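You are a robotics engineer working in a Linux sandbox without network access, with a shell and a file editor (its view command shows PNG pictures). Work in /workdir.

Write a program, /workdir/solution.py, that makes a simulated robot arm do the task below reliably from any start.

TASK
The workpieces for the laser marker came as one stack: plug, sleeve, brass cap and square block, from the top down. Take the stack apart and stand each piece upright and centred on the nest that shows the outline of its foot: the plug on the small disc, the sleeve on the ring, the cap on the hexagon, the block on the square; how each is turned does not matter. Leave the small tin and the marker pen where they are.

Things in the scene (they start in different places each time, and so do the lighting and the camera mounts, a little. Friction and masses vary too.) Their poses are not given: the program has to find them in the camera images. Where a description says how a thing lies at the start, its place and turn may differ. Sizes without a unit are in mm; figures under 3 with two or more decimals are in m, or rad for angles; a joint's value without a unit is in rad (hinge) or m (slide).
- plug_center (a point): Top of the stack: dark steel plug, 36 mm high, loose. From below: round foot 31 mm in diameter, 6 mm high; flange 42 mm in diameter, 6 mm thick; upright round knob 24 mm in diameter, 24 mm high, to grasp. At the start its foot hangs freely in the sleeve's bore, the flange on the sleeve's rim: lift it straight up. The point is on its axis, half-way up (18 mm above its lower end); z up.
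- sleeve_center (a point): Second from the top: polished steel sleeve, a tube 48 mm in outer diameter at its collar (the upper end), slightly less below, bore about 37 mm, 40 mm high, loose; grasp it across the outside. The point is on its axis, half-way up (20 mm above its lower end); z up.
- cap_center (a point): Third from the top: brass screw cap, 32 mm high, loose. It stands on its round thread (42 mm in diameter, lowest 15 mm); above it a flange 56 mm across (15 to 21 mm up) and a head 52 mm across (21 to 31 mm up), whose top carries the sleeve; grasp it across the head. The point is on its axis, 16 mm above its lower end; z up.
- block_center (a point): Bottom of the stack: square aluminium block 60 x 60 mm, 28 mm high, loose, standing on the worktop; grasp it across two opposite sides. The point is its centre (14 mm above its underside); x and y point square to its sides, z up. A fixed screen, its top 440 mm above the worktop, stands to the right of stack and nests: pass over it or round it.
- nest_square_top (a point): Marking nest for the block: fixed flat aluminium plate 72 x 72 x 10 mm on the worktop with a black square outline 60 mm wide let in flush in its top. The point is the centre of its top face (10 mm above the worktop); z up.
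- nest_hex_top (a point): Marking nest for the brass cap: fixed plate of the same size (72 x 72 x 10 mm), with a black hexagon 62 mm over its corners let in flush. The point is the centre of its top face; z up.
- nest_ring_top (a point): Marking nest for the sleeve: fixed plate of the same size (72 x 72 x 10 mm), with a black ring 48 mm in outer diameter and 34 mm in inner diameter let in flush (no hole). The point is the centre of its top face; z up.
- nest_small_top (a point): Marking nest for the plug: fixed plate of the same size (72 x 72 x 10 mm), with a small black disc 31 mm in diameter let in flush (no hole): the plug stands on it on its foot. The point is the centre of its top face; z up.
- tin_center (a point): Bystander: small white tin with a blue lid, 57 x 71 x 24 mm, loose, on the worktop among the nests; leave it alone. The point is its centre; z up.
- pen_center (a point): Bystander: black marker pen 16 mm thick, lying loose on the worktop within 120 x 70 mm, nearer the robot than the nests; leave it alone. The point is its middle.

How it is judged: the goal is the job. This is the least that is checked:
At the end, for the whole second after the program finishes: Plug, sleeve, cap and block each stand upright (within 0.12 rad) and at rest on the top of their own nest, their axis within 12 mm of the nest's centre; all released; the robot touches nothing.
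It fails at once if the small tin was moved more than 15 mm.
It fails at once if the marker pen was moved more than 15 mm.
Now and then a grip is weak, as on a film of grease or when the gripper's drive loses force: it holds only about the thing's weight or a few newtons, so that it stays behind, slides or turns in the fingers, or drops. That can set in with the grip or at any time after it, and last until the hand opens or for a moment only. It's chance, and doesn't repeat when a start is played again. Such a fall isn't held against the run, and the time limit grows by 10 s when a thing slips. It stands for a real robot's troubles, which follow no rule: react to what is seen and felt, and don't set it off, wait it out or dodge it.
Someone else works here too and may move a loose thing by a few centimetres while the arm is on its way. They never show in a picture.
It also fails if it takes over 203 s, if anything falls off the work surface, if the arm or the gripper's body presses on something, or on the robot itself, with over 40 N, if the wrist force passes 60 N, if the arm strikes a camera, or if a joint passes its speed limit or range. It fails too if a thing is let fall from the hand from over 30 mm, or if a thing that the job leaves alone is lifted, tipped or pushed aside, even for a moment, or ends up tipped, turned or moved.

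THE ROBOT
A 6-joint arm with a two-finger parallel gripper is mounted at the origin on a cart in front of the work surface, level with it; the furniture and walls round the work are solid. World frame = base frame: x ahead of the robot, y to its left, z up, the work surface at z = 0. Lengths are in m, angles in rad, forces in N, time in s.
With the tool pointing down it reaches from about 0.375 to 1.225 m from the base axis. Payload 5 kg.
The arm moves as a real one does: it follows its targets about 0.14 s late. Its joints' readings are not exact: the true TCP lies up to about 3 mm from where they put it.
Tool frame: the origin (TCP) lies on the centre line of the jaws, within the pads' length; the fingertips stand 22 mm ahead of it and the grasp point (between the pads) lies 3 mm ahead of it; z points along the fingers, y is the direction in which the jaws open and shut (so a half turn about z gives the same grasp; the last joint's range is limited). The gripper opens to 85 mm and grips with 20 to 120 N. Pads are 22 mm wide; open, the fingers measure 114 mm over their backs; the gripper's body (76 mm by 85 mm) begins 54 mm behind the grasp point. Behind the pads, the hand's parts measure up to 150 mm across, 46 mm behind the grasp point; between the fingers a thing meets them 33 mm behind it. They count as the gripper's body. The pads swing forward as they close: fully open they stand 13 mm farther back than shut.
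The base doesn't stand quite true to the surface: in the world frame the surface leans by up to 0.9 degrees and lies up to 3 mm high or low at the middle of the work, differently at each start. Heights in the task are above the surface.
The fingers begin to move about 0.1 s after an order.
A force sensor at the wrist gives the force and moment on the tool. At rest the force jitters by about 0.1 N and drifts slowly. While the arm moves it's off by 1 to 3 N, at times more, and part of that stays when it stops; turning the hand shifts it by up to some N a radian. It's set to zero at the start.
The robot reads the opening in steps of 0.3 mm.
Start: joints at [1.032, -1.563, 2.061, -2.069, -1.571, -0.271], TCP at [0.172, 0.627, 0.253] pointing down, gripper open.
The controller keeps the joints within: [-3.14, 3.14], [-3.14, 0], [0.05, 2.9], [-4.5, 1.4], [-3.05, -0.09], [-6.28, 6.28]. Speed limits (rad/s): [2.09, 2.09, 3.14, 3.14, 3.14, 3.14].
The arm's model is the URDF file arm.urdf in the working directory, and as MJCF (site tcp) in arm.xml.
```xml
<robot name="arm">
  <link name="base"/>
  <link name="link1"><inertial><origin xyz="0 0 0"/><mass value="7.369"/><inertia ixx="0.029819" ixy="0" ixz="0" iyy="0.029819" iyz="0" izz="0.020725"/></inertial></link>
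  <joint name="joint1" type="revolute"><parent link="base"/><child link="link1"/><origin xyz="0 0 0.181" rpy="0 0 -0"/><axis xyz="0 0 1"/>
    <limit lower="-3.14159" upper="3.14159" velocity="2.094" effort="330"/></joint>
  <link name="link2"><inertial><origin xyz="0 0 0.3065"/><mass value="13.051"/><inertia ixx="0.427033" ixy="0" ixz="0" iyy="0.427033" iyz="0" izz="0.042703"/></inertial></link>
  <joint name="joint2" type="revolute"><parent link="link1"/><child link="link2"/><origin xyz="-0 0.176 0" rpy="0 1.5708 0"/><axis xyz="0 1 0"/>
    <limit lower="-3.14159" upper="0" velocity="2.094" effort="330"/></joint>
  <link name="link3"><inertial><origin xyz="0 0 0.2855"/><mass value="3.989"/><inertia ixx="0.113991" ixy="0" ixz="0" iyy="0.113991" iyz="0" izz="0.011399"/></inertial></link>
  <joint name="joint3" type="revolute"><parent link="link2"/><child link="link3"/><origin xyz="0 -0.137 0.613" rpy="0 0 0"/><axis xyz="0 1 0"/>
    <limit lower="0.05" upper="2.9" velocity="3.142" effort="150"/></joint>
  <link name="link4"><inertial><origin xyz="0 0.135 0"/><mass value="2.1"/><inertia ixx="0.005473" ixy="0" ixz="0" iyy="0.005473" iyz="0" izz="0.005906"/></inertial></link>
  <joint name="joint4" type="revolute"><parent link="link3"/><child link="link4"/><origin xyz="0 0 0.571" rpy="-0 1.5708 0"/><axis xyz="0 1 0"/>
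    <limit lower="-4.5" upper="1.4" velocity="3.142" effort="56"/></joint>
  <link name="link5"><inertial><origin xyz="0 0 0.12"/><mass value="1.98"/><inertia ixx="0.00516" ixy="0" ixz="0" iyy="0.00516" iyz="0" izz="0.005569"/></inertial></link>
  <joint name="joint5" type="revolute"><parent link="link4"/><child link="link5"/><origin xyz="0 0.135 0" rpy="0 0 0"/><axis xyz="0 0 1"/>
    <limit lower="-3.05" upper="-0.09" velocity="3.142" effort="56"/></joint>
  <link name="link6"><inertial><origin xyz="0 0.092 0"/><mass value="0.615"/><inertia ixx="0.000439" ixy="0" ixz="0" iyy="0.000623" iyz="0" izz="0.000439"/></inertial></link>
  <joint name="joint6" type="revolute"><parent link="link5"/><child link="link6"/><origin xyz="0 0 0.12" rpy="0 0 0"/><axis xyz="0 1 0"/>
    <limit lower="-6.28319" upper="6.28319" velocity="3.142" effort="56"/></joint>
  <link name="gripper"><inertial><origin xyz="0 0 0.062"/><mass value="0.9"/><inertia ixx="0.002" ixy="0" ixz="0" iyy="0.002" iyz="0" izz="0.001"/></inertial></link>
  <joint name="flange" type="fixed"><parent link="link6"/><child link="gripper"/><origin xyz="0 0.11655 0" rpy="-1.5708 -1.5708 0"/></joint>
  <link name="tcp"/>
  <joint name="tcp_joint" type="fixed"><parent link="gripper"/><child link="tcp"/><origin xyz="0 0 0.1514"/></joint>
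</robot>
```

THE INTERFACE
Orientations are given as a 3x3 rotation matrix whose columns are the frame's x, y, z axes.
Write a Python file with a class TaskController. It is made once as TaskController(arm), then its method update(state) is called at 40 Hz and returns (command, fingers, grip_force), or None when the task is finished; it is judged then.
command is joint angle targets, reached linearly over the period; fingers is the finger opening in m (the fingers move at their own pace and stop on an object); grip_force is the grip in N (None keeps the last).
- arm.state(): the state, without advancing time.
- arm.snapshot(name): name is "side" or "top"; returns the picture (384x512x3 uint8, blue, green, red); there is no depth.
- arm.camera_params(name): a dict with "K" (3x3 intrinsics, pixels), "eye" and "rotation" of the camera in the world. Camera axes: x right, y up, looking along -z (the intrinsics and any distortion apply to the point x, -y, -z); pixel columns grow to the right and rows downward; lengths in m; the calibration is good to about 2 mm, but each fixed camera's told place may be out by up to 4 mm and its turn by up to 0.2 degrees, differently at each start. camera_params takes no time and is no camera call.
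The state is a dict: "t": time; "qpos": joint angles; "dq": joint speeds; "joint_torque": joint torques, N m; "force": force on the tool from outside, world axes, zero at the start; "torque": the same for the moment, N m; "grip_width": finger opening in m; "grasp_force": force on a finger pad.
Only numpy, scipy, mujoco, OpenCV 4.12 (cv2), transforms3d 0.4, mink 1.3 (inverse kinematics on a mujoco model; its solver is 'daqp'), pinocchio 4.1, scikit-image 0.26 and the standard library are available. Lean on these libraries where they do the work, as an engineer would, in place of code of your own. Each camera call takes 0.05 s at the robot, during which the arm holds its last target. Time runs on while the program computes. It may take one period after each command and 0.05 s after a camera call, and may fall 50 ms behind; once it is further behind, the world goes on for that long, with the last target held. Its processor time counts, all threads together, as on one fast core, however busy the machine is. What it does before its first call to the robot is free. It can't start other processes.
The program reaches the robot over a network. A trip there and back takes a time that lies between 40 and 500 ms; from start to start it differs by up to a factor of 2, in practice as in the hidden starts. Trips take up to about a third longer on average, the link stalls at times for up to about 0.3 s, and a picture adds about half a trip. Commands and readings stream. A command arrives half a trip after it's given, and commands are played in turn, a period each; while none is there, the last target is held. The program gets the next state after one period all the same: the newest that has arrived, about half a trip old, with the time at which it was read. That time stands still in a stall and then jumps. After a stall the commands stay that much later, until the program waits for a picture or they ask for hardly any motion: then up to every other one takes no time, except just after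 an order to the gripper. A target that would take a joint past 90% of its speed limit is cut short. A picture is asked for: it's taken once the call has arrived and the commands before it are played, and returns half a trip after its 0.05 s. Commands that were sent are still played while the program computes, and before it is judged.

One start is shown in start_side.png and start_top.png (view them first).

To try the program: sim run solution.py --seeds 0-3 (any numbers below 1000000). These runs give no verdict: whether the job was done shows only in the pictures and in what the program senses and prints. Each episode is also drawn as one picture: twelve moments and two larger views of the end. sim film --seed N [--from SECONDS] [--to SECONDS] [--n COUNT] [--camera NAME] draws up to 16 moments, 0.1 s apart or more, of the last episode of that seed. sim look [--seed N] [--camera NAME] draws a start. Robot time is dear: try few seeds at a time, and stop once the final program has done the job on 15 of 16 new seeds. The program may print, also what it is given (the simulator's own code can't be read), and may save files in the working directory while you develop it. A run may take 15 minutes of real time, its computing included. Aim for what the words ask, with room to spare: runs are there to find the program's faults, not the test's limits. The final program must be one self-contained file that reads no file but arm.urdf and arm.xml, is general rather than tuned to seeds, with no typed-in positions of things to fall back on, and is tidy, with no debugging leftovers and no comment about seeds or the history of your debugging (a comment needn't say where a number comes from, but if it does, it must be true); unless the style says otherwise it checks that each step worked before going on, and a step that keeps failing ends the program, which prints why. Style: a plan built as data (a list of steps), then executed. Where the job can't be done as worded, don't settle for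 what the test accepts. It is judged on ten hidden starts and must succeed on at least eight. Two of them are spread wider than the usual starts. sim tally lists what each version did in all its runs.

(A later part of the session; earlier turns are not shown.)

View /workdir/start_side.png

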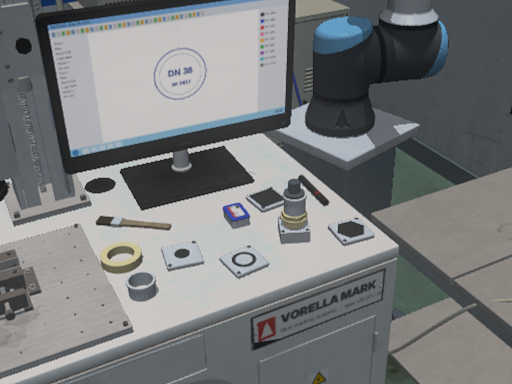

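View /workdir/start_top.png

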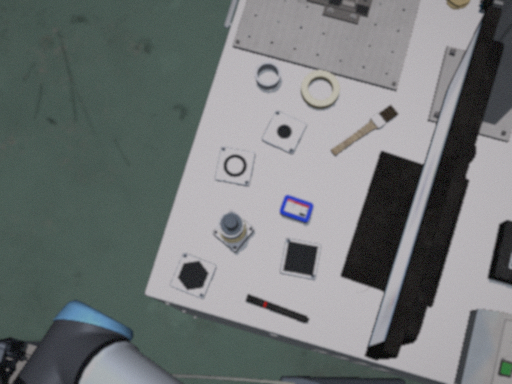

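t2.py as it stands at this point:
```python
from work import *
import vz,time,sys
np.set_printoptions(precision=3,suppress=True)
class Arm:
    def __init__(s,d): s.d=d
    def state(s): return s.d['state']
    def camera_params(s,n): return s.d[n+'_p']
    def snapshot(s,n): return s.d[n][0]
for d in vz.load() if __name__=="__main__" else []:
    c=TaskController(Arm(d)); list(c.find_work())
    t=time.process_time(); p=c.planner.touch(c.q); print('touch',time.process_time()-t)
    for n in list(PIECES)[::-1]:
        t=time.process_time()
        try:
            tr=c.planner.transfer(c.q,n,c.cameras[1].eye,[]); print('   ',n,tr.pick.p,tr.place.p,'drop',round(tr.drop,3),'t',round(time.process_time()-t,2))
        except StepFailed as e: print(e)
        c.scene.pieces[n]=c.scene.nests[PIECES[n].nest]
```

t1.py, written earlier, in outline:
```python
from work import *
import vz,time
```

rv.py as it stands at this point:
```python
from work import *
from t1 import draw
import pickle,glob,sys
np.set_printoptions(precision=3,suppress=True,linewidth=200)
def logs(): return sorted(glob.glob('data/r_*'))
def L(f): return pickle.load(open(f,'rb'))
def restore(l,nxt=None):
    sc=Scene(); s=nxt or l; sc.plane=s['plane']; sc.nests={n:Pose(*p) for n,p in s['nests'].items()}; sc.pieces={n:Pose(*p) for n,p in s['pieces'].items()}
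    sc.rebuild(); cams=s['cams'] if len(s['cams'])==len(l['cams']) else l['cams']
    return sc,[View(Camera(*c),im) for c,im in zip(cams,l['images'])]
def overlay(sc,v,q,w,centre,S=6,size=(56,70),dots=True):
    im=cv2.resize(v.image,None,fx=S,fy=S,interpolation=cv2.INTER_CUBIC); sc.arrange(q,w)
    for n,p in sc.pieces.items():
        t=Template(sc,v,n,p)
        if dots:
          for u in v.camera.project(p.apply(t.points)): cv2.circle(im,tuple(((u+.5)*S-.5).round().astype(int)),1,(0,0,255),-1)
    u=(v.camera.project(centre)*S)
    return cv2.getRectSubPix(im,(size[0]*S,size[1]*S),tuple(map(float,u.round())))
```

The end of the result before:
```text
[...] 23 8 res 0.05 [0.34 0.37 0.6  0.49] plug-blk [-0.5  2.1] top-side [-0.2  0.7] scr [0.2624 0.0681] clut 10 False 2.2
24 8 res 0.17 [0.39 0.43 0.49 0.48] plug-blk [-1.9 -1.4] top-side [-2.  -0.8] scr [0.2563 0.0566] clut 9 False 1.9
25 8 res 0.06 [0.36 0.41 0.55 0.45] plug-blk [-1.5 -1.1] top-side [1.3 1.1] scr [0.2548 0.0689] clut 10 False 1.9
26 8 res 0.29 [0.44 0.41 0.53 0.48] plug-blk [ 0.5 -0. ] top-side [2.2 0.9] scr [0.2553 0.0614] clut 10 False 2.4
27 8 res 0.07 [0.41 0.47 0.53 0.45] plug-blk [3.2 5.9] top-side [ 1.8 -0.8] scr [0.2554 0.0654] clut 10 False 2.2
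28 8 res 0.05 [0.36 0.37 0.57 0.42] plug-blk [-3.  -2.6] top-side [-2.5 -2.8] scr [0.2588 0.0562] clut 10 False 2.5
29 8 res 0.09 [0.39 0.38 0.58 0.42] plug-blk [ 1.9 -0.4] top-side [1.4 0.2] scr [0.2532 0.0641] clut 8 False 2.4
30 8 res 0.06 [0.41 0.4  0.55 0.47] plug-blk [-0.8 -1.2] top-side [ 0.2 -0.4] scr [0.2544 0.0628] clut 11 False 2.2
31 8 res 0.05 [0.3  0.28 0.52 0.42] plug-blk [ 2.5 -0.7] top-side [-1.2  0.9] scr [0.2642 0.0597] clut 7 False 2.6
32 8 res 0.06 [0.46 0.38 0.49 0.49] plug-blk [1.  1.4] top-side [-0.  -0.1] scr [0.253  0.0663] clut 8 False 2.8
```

```bash
cd /workdir; cat > t9.py <<'E'
from t2 import *
from t1 import draw
import io,contextlib
R=[];D=vz.load()
for i in (18,24,26,27,31):
    c=TaskController(Arm(D[i]))
    with contextlib.redirect_stdout(io.StringIO()): list(c.find_work())
    print(i,[(n,k,(c.cameras[k].project(c.scene.nests[n].p)-px).round(2)) for n,k,px in c.sightings],c.scene.plane)
    a=draw(c.scene,c.views,c.q,5,c.scene.pieces['sleeve'].p,size=(80,84)); b=draw(c.scene,c.views,c.q,2,np.array([.52,.25,0]),size=(200,130))
    R.append(np.vstack(a+[b[1]]))
cv2.imwrite('b.png',np.hstack(R))
E
cat > t10.py <<'E'
from rv import *
import time
def replay(cases,out):
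  R=[]
  for f,i,ib,lost,fix in cases:
    ls=L(f)['looks']; l=ls[i]; sc,vs=restore(l); before=View(vs[0].camera,ls[ib]['images'][0])
    if fix: sc.pieces.update({n:p for n,p in stack_at(sc,sc.pieces['block'].p).items() if n in fix})
    sc.clutter=find_clutter(sc,before) if 0 else []
    t=time.process_time(); print('==',f,i,lost)
    try: locate_pieces(sc,vs,before,l['q'],lost)
    except StepFailed as e: print('FAIL',e)
    print('t',round(time.process_time()-t,1))
    for n in lost: R.append(np.vstack([overlay(sc,v,l['q'],.085,sc.pieces[n].apply(.018*UP),S=4,size=(55,55),dots=d) for d in (1,0) for v in vs]))
  cv2.imwrite(out,np.hstack(R))
if __name__=='__main__':
  A,B,C='data/r_1799218753205445867.pkl','data/r_1799218752985143066.pkl','data/r_1799219642269858653.pkl'
  print([(i,l['lost']) for i,l in enumerate(L(C)['looks']) if l['lost']])
  F=('cap','sleeve')
  replay([(A,2,0,{'plug'},F),(A,4,2,{'plug'},F),(A,10,8,{'sleeve','cap'},F),(B,2,0,{'plug'},0),(B,6,4,{'sleeve'},0),(C,2,0,{'plug'},0),(C,8,6,{'cap'},0),(C,14,12,{'block'},0)],'c.png')
E
export OMP_NUM_THREADS=1; python t9.py; python t10.py
```

View /workdir/b.png

View /workdir/c.png

View /workdir/a.png

```text
18 [('square', 0, array([-0.03, -0.  ])), ('hexagon', 0, array([ 0.06, -0.07])), ('ring', 0, array([-0.01,  0.07])), ('disc', 0, array([0.01, 0.01])), ('square', 1, array([-0.02, -0.05])), ('hexagon', 1, array([ 0.1 , -0.01])), ('ring', 1, array([-0.05,  0.05])), ('disc', 1, array([-0.  ,  0.02]))] [ 0.0061  0.0015 -0.0027]
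24 [('square', 0, array([0.01, 0.09])), ('hexagon', 0, array([0.08, 0.19])), ('ring', 0, array([-0.16, -0.01])), ('disc', 0, array([ 0.05, -0.29])), ('square', 1, array([-0.05,  0.09])), ('hexagon', 1, array([-0.09,  0.34])), ('ring', 1, array([-0.11, -0.24])), ('disc', 1, array([ 0.25, -0.18]))] [-0.0008  0.0212 -0.0028]
26 [('square', 0, array([ 0.43, -0.35])), ('hexagon', 0, array([ 0.04, -0.06])), ('ring', 0, array([-0.19,  0.03])), ('disc', 0, array([-0.29,  0.4 ])), ('square', 1, array([ 0.62, -0.08])), ('hexagon', 1, array([ 0.07, -0.03])), ('ring', 1, array([-0.16, -0.17])), ('disc', 1, array([-0.52,  0.25]))] [-0.0099 -0.0065  0.006 ]
27 [('square', 0, array([-0.07,  0.04])), ('hexagon', 0, array([-0.02, -0.08])), ('ring', 0, array([0.06, 0.01])), ('disc', 0, array([0.06, 0.02])), ('square', 1, array([-0.09, -0.04])), ('hexagon', 1, array([ 0.04, -0.11])), ('ring', 1, array([0.03, 0.1 ])), ('disc', 1, array([0.03, 0.13]))] [ 0.0012 -0.0123  0.0047]
31 [('square', 0, array([-0.06,  0.02])), ('hexagon', 0, array([ 0.01, -0.07])), ('ring', 0, array([0.02, 0.03])), ('disc', 0, array([0.03, 0.03])), ('square', 1, array([-0.05, -0.07])), ('hexagon', 1, array([ 0.06, -0.07])), ('ring', 1, array([-0.01,  0.06])), ('disc', 1, array([-0.01,  0.09]))] [-0.0094  0.008   0.003 ]
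[(2, {'plug'}), (8, {'cap'}), (14, {'block'})]
== data/r_1799218753205445867.pkl 2 {'plug'}
DBG seen sleeve [509.2 227.   61.1] 0.0 0.59
DBG fits [(array([512., 290.,  27.]), array([-0.4,  0.9, -0.4]), np.float64(0.26)), (array([512., 291.,  27.]), array([-0.4,  0.9, -0.4]), np.float64(0.26)), (array([512., 290.,  27.]), array([-0.4,  0.9, -0.4]), np.float64(0.26))]
DBG seen plug [511.9 290.5  26.7] 1.93 0.26
t 4.3
== data/r_1799218753205445867.pkl 4 {'plug'}
DBG seen sleeve [509.3 227.   61.1] 0.0 0.59
DBG fits [(array([508., 310.,  27.]), array([-0.3,  0.9, -0.4]), np.float64(0.28)), (array([508., 310.,  27.]), array([-0.3,  0.9, -0.4]), np.float64(0.28)), (array([508., 310.,  27.]), array([-0.3,  0.9, -0.4]), np.float64(0.28))]
DBG seen plug [508.4 310.4  26.9] 1.93 0.28
t 4.6
== data/r_1799218753205445867.pkl 10 {'sleeve', 'cap'}
DBG seen block [508.2 228.8   2.1] 0.0 0.43
DBG seen plug [402.8 244.5  13.3] 0.0 0.5
DBG fits [(array([466., 285.,  34.]), array([ 0.7,  0.7, -0.2]), np.float64(0.36)), (array([466., 285.,  34.]), array([ 0.7,  0.7, -0.2]), np.float64(0.36)), (array([466., 285.,  34.]), array([ 0.7,  0.7, -0.2]), np.float64(0.36))]
DBG seen cap [466.3 284.6  33.7] 1.77 0.36
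DBG fits [(array([595., 122.,  12.]), array([-0.4, -0.3,  0.9]), np.float64(0.35)), (array([579., 102.,  23.]), array([0.5, 0.8, 0. ]), np.float64(0.34)), (array([507., 223.,  53.]), array([0., 1., 0.]), np.float64(0.25))]
DBG seen sleeve [594.8 122.3  12.3] 0.55 0.35
t 15.7
== data/r_1799218752985143066.pkl 2 {'plug'}
DBG seen sleeve [560.   84.9  58.6] 0.0 0.55
DBG fits [(array([541., 161.,  23.]), array([ 0.3,  0.9, -0.4]), np.float64(0.44)), (array([541., 161.,  23.]), array([ 0.3,  0.9, -0.4]), np.float64(0.44)), (array([541., 161.,  23.]), array([ 0.2,  0.9, -0.4]), np.float64(0.43))]
DBG seen plug [540.7 160.8  23.1] 1.93 0.44
t 6.1
== data/r_1799218752985143066.pkl 6 {'sleeve'}
DBG seen cap [558.1  85.2  27.6] 0.0 0.56
DBG seen plug [606.3 324.4   8.7] 0.0 0.47
DBG fits [(array([565., 210.,  22.]), array([-0.8,  0.6,  0. ]), np.float64(0.36)), (array([566., 210.,  22.]), array([-0.8,  0.5,  0. ]), np.float64(0.34)), (array([566., 210.,  22.]), array([-0.8,  0.6,  0. ]), np.float64(0.33))]
DBG seen sleeve [564.8 210.1  21.5] 1.53 0.36
t 6.1
== data/r_1799219642269858653.pkl 2 {'plug'}
DBG seen sleeve [492.2 232.5  61.6] 0.0 0.51
DBG fits [(array([495., 233.,  96.]), array([0., 0., 1.]), np.float64(0.5)), (array([485., 231., 122.]), array([ 0.7,  0. , -0.7]), np.float64(0.25)), (array([484., 232., 127.]), array([ 0.7,  0.1, -0.7]), np.float64(0.22))]
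DBG seen plug [494.9 232.9  95.6] 0.0 0.5
t 5.2
== data/r_1799219642269858653.pkl 8 {'cap'}
DBG seen block [493.8 232.8   2.6] 0.0 0.46
DBG seen sleeve [483.5 372.1  12. ] 0.0 0.5
DBG seen plug [678.7 175.9  13.8] 0.0 0.59
DBG fits [(array([585., 189.,  22.]), array([0.4, 0.8, 0.4]), np.float64(0.33)), (array([585., 189.,  34.]), array([ 0.5,  0.9, -0.2]), np.float64(0.33)), (array([586., 189.,  22.]), array([0.3, 0.9, 0.4]), np.float64(0.33))]
DBG seen cap [585.1 189.   22.3] 1.14 0.33
t 9.4
== data/r_1799219642269858653.pkl 14 {'block'}
DBG seen cap [607.8 331.8  12.8] 0.0 0.61
DBG seen sleeve [483.5 372.2  12. ] 0.0 0.51
DBG seen plug [678.7 176.   13.8] 0.0 0.6
DBG fits [(array([437., 265.,   8.]), array([ 0.2, -0.1,  1. ]), np.float64(0.43)), (array([437., 265.,   8.]), array([ 0.2, -0.1,  1. ]), np.float64(0.43)), (array([437., 265.,   8.]), array([ 0.2, -0.1,  1. ]), np.float64(0.43))]
DBG seen block [436.7 265.    8.3] 0.24 0.43
t 3.1
```

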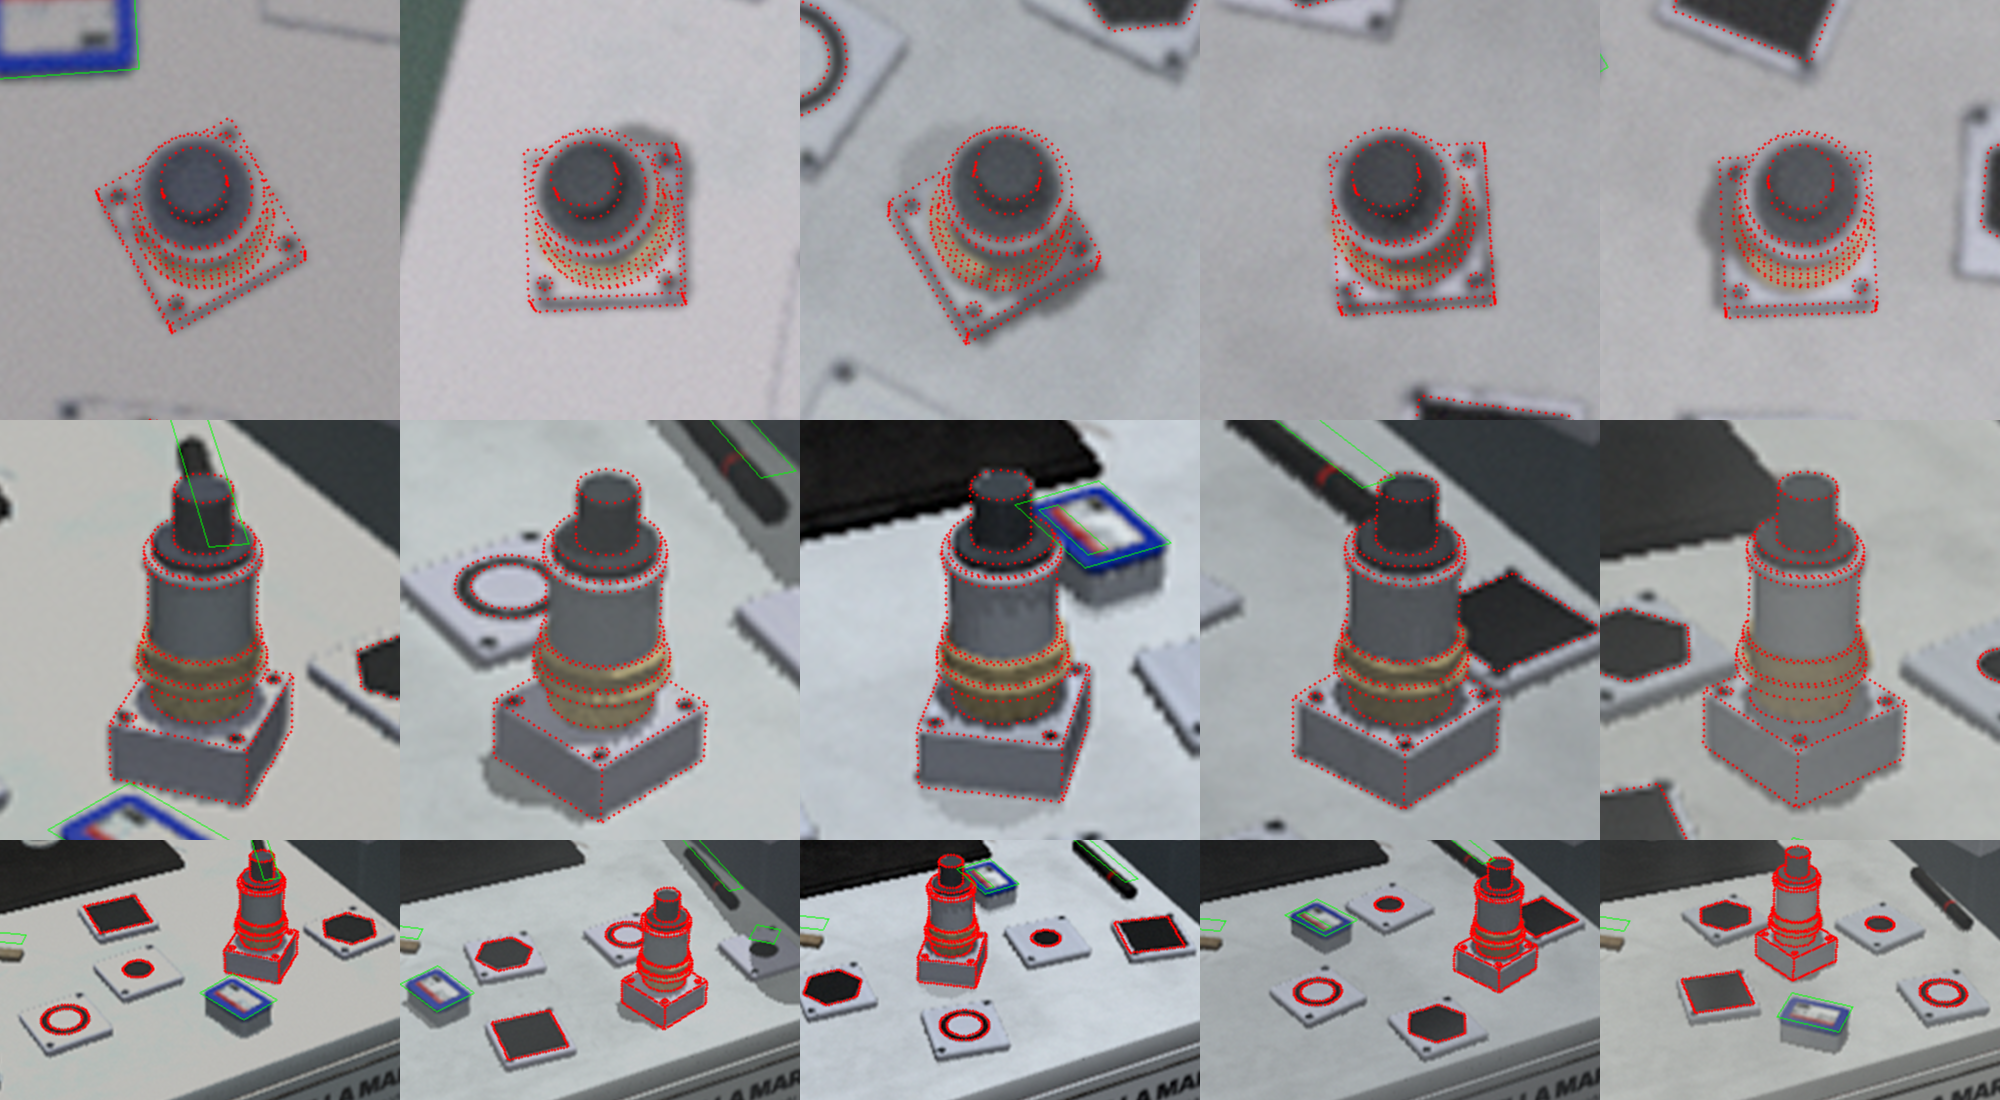

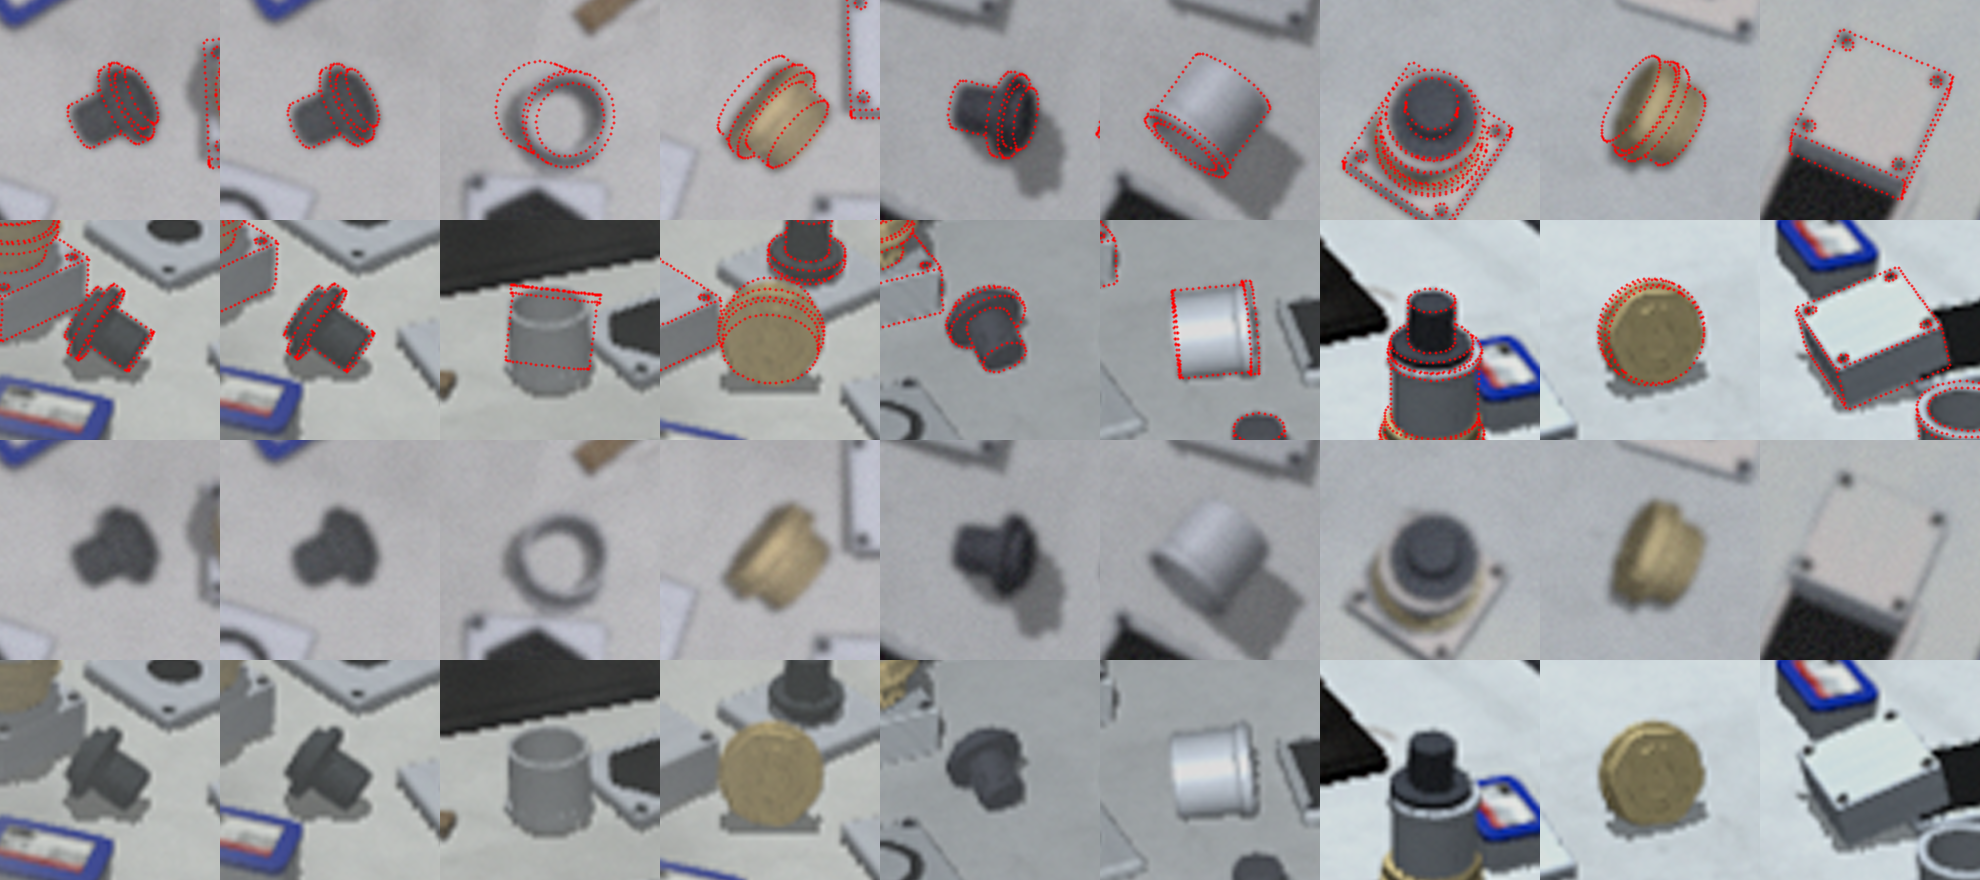

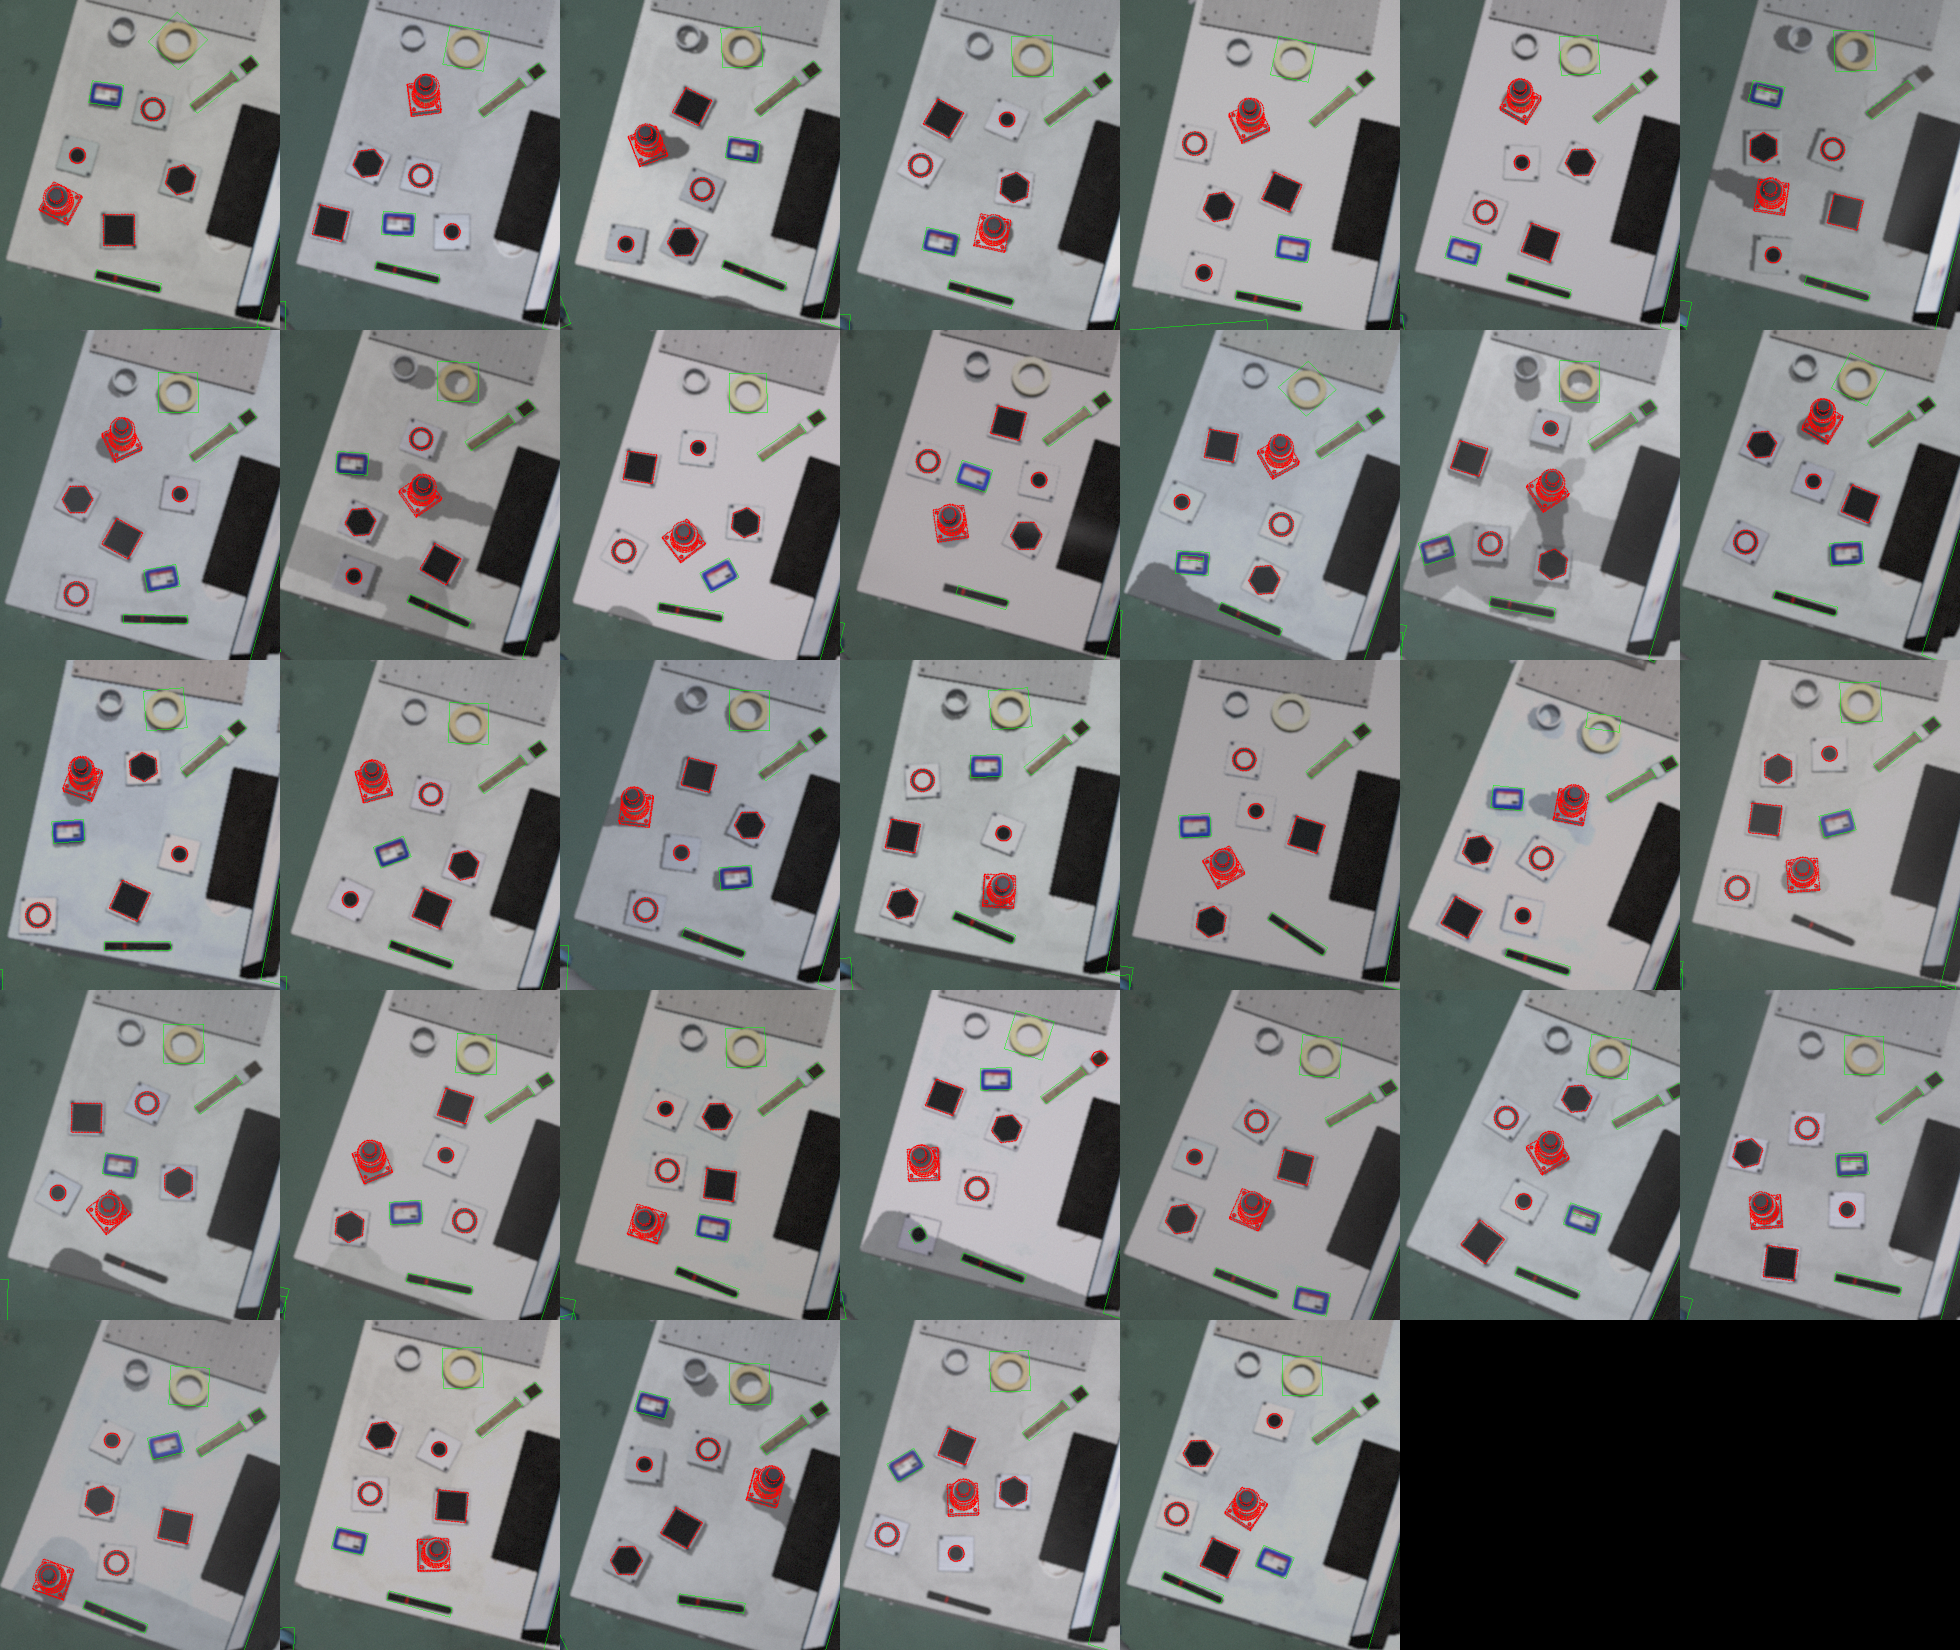

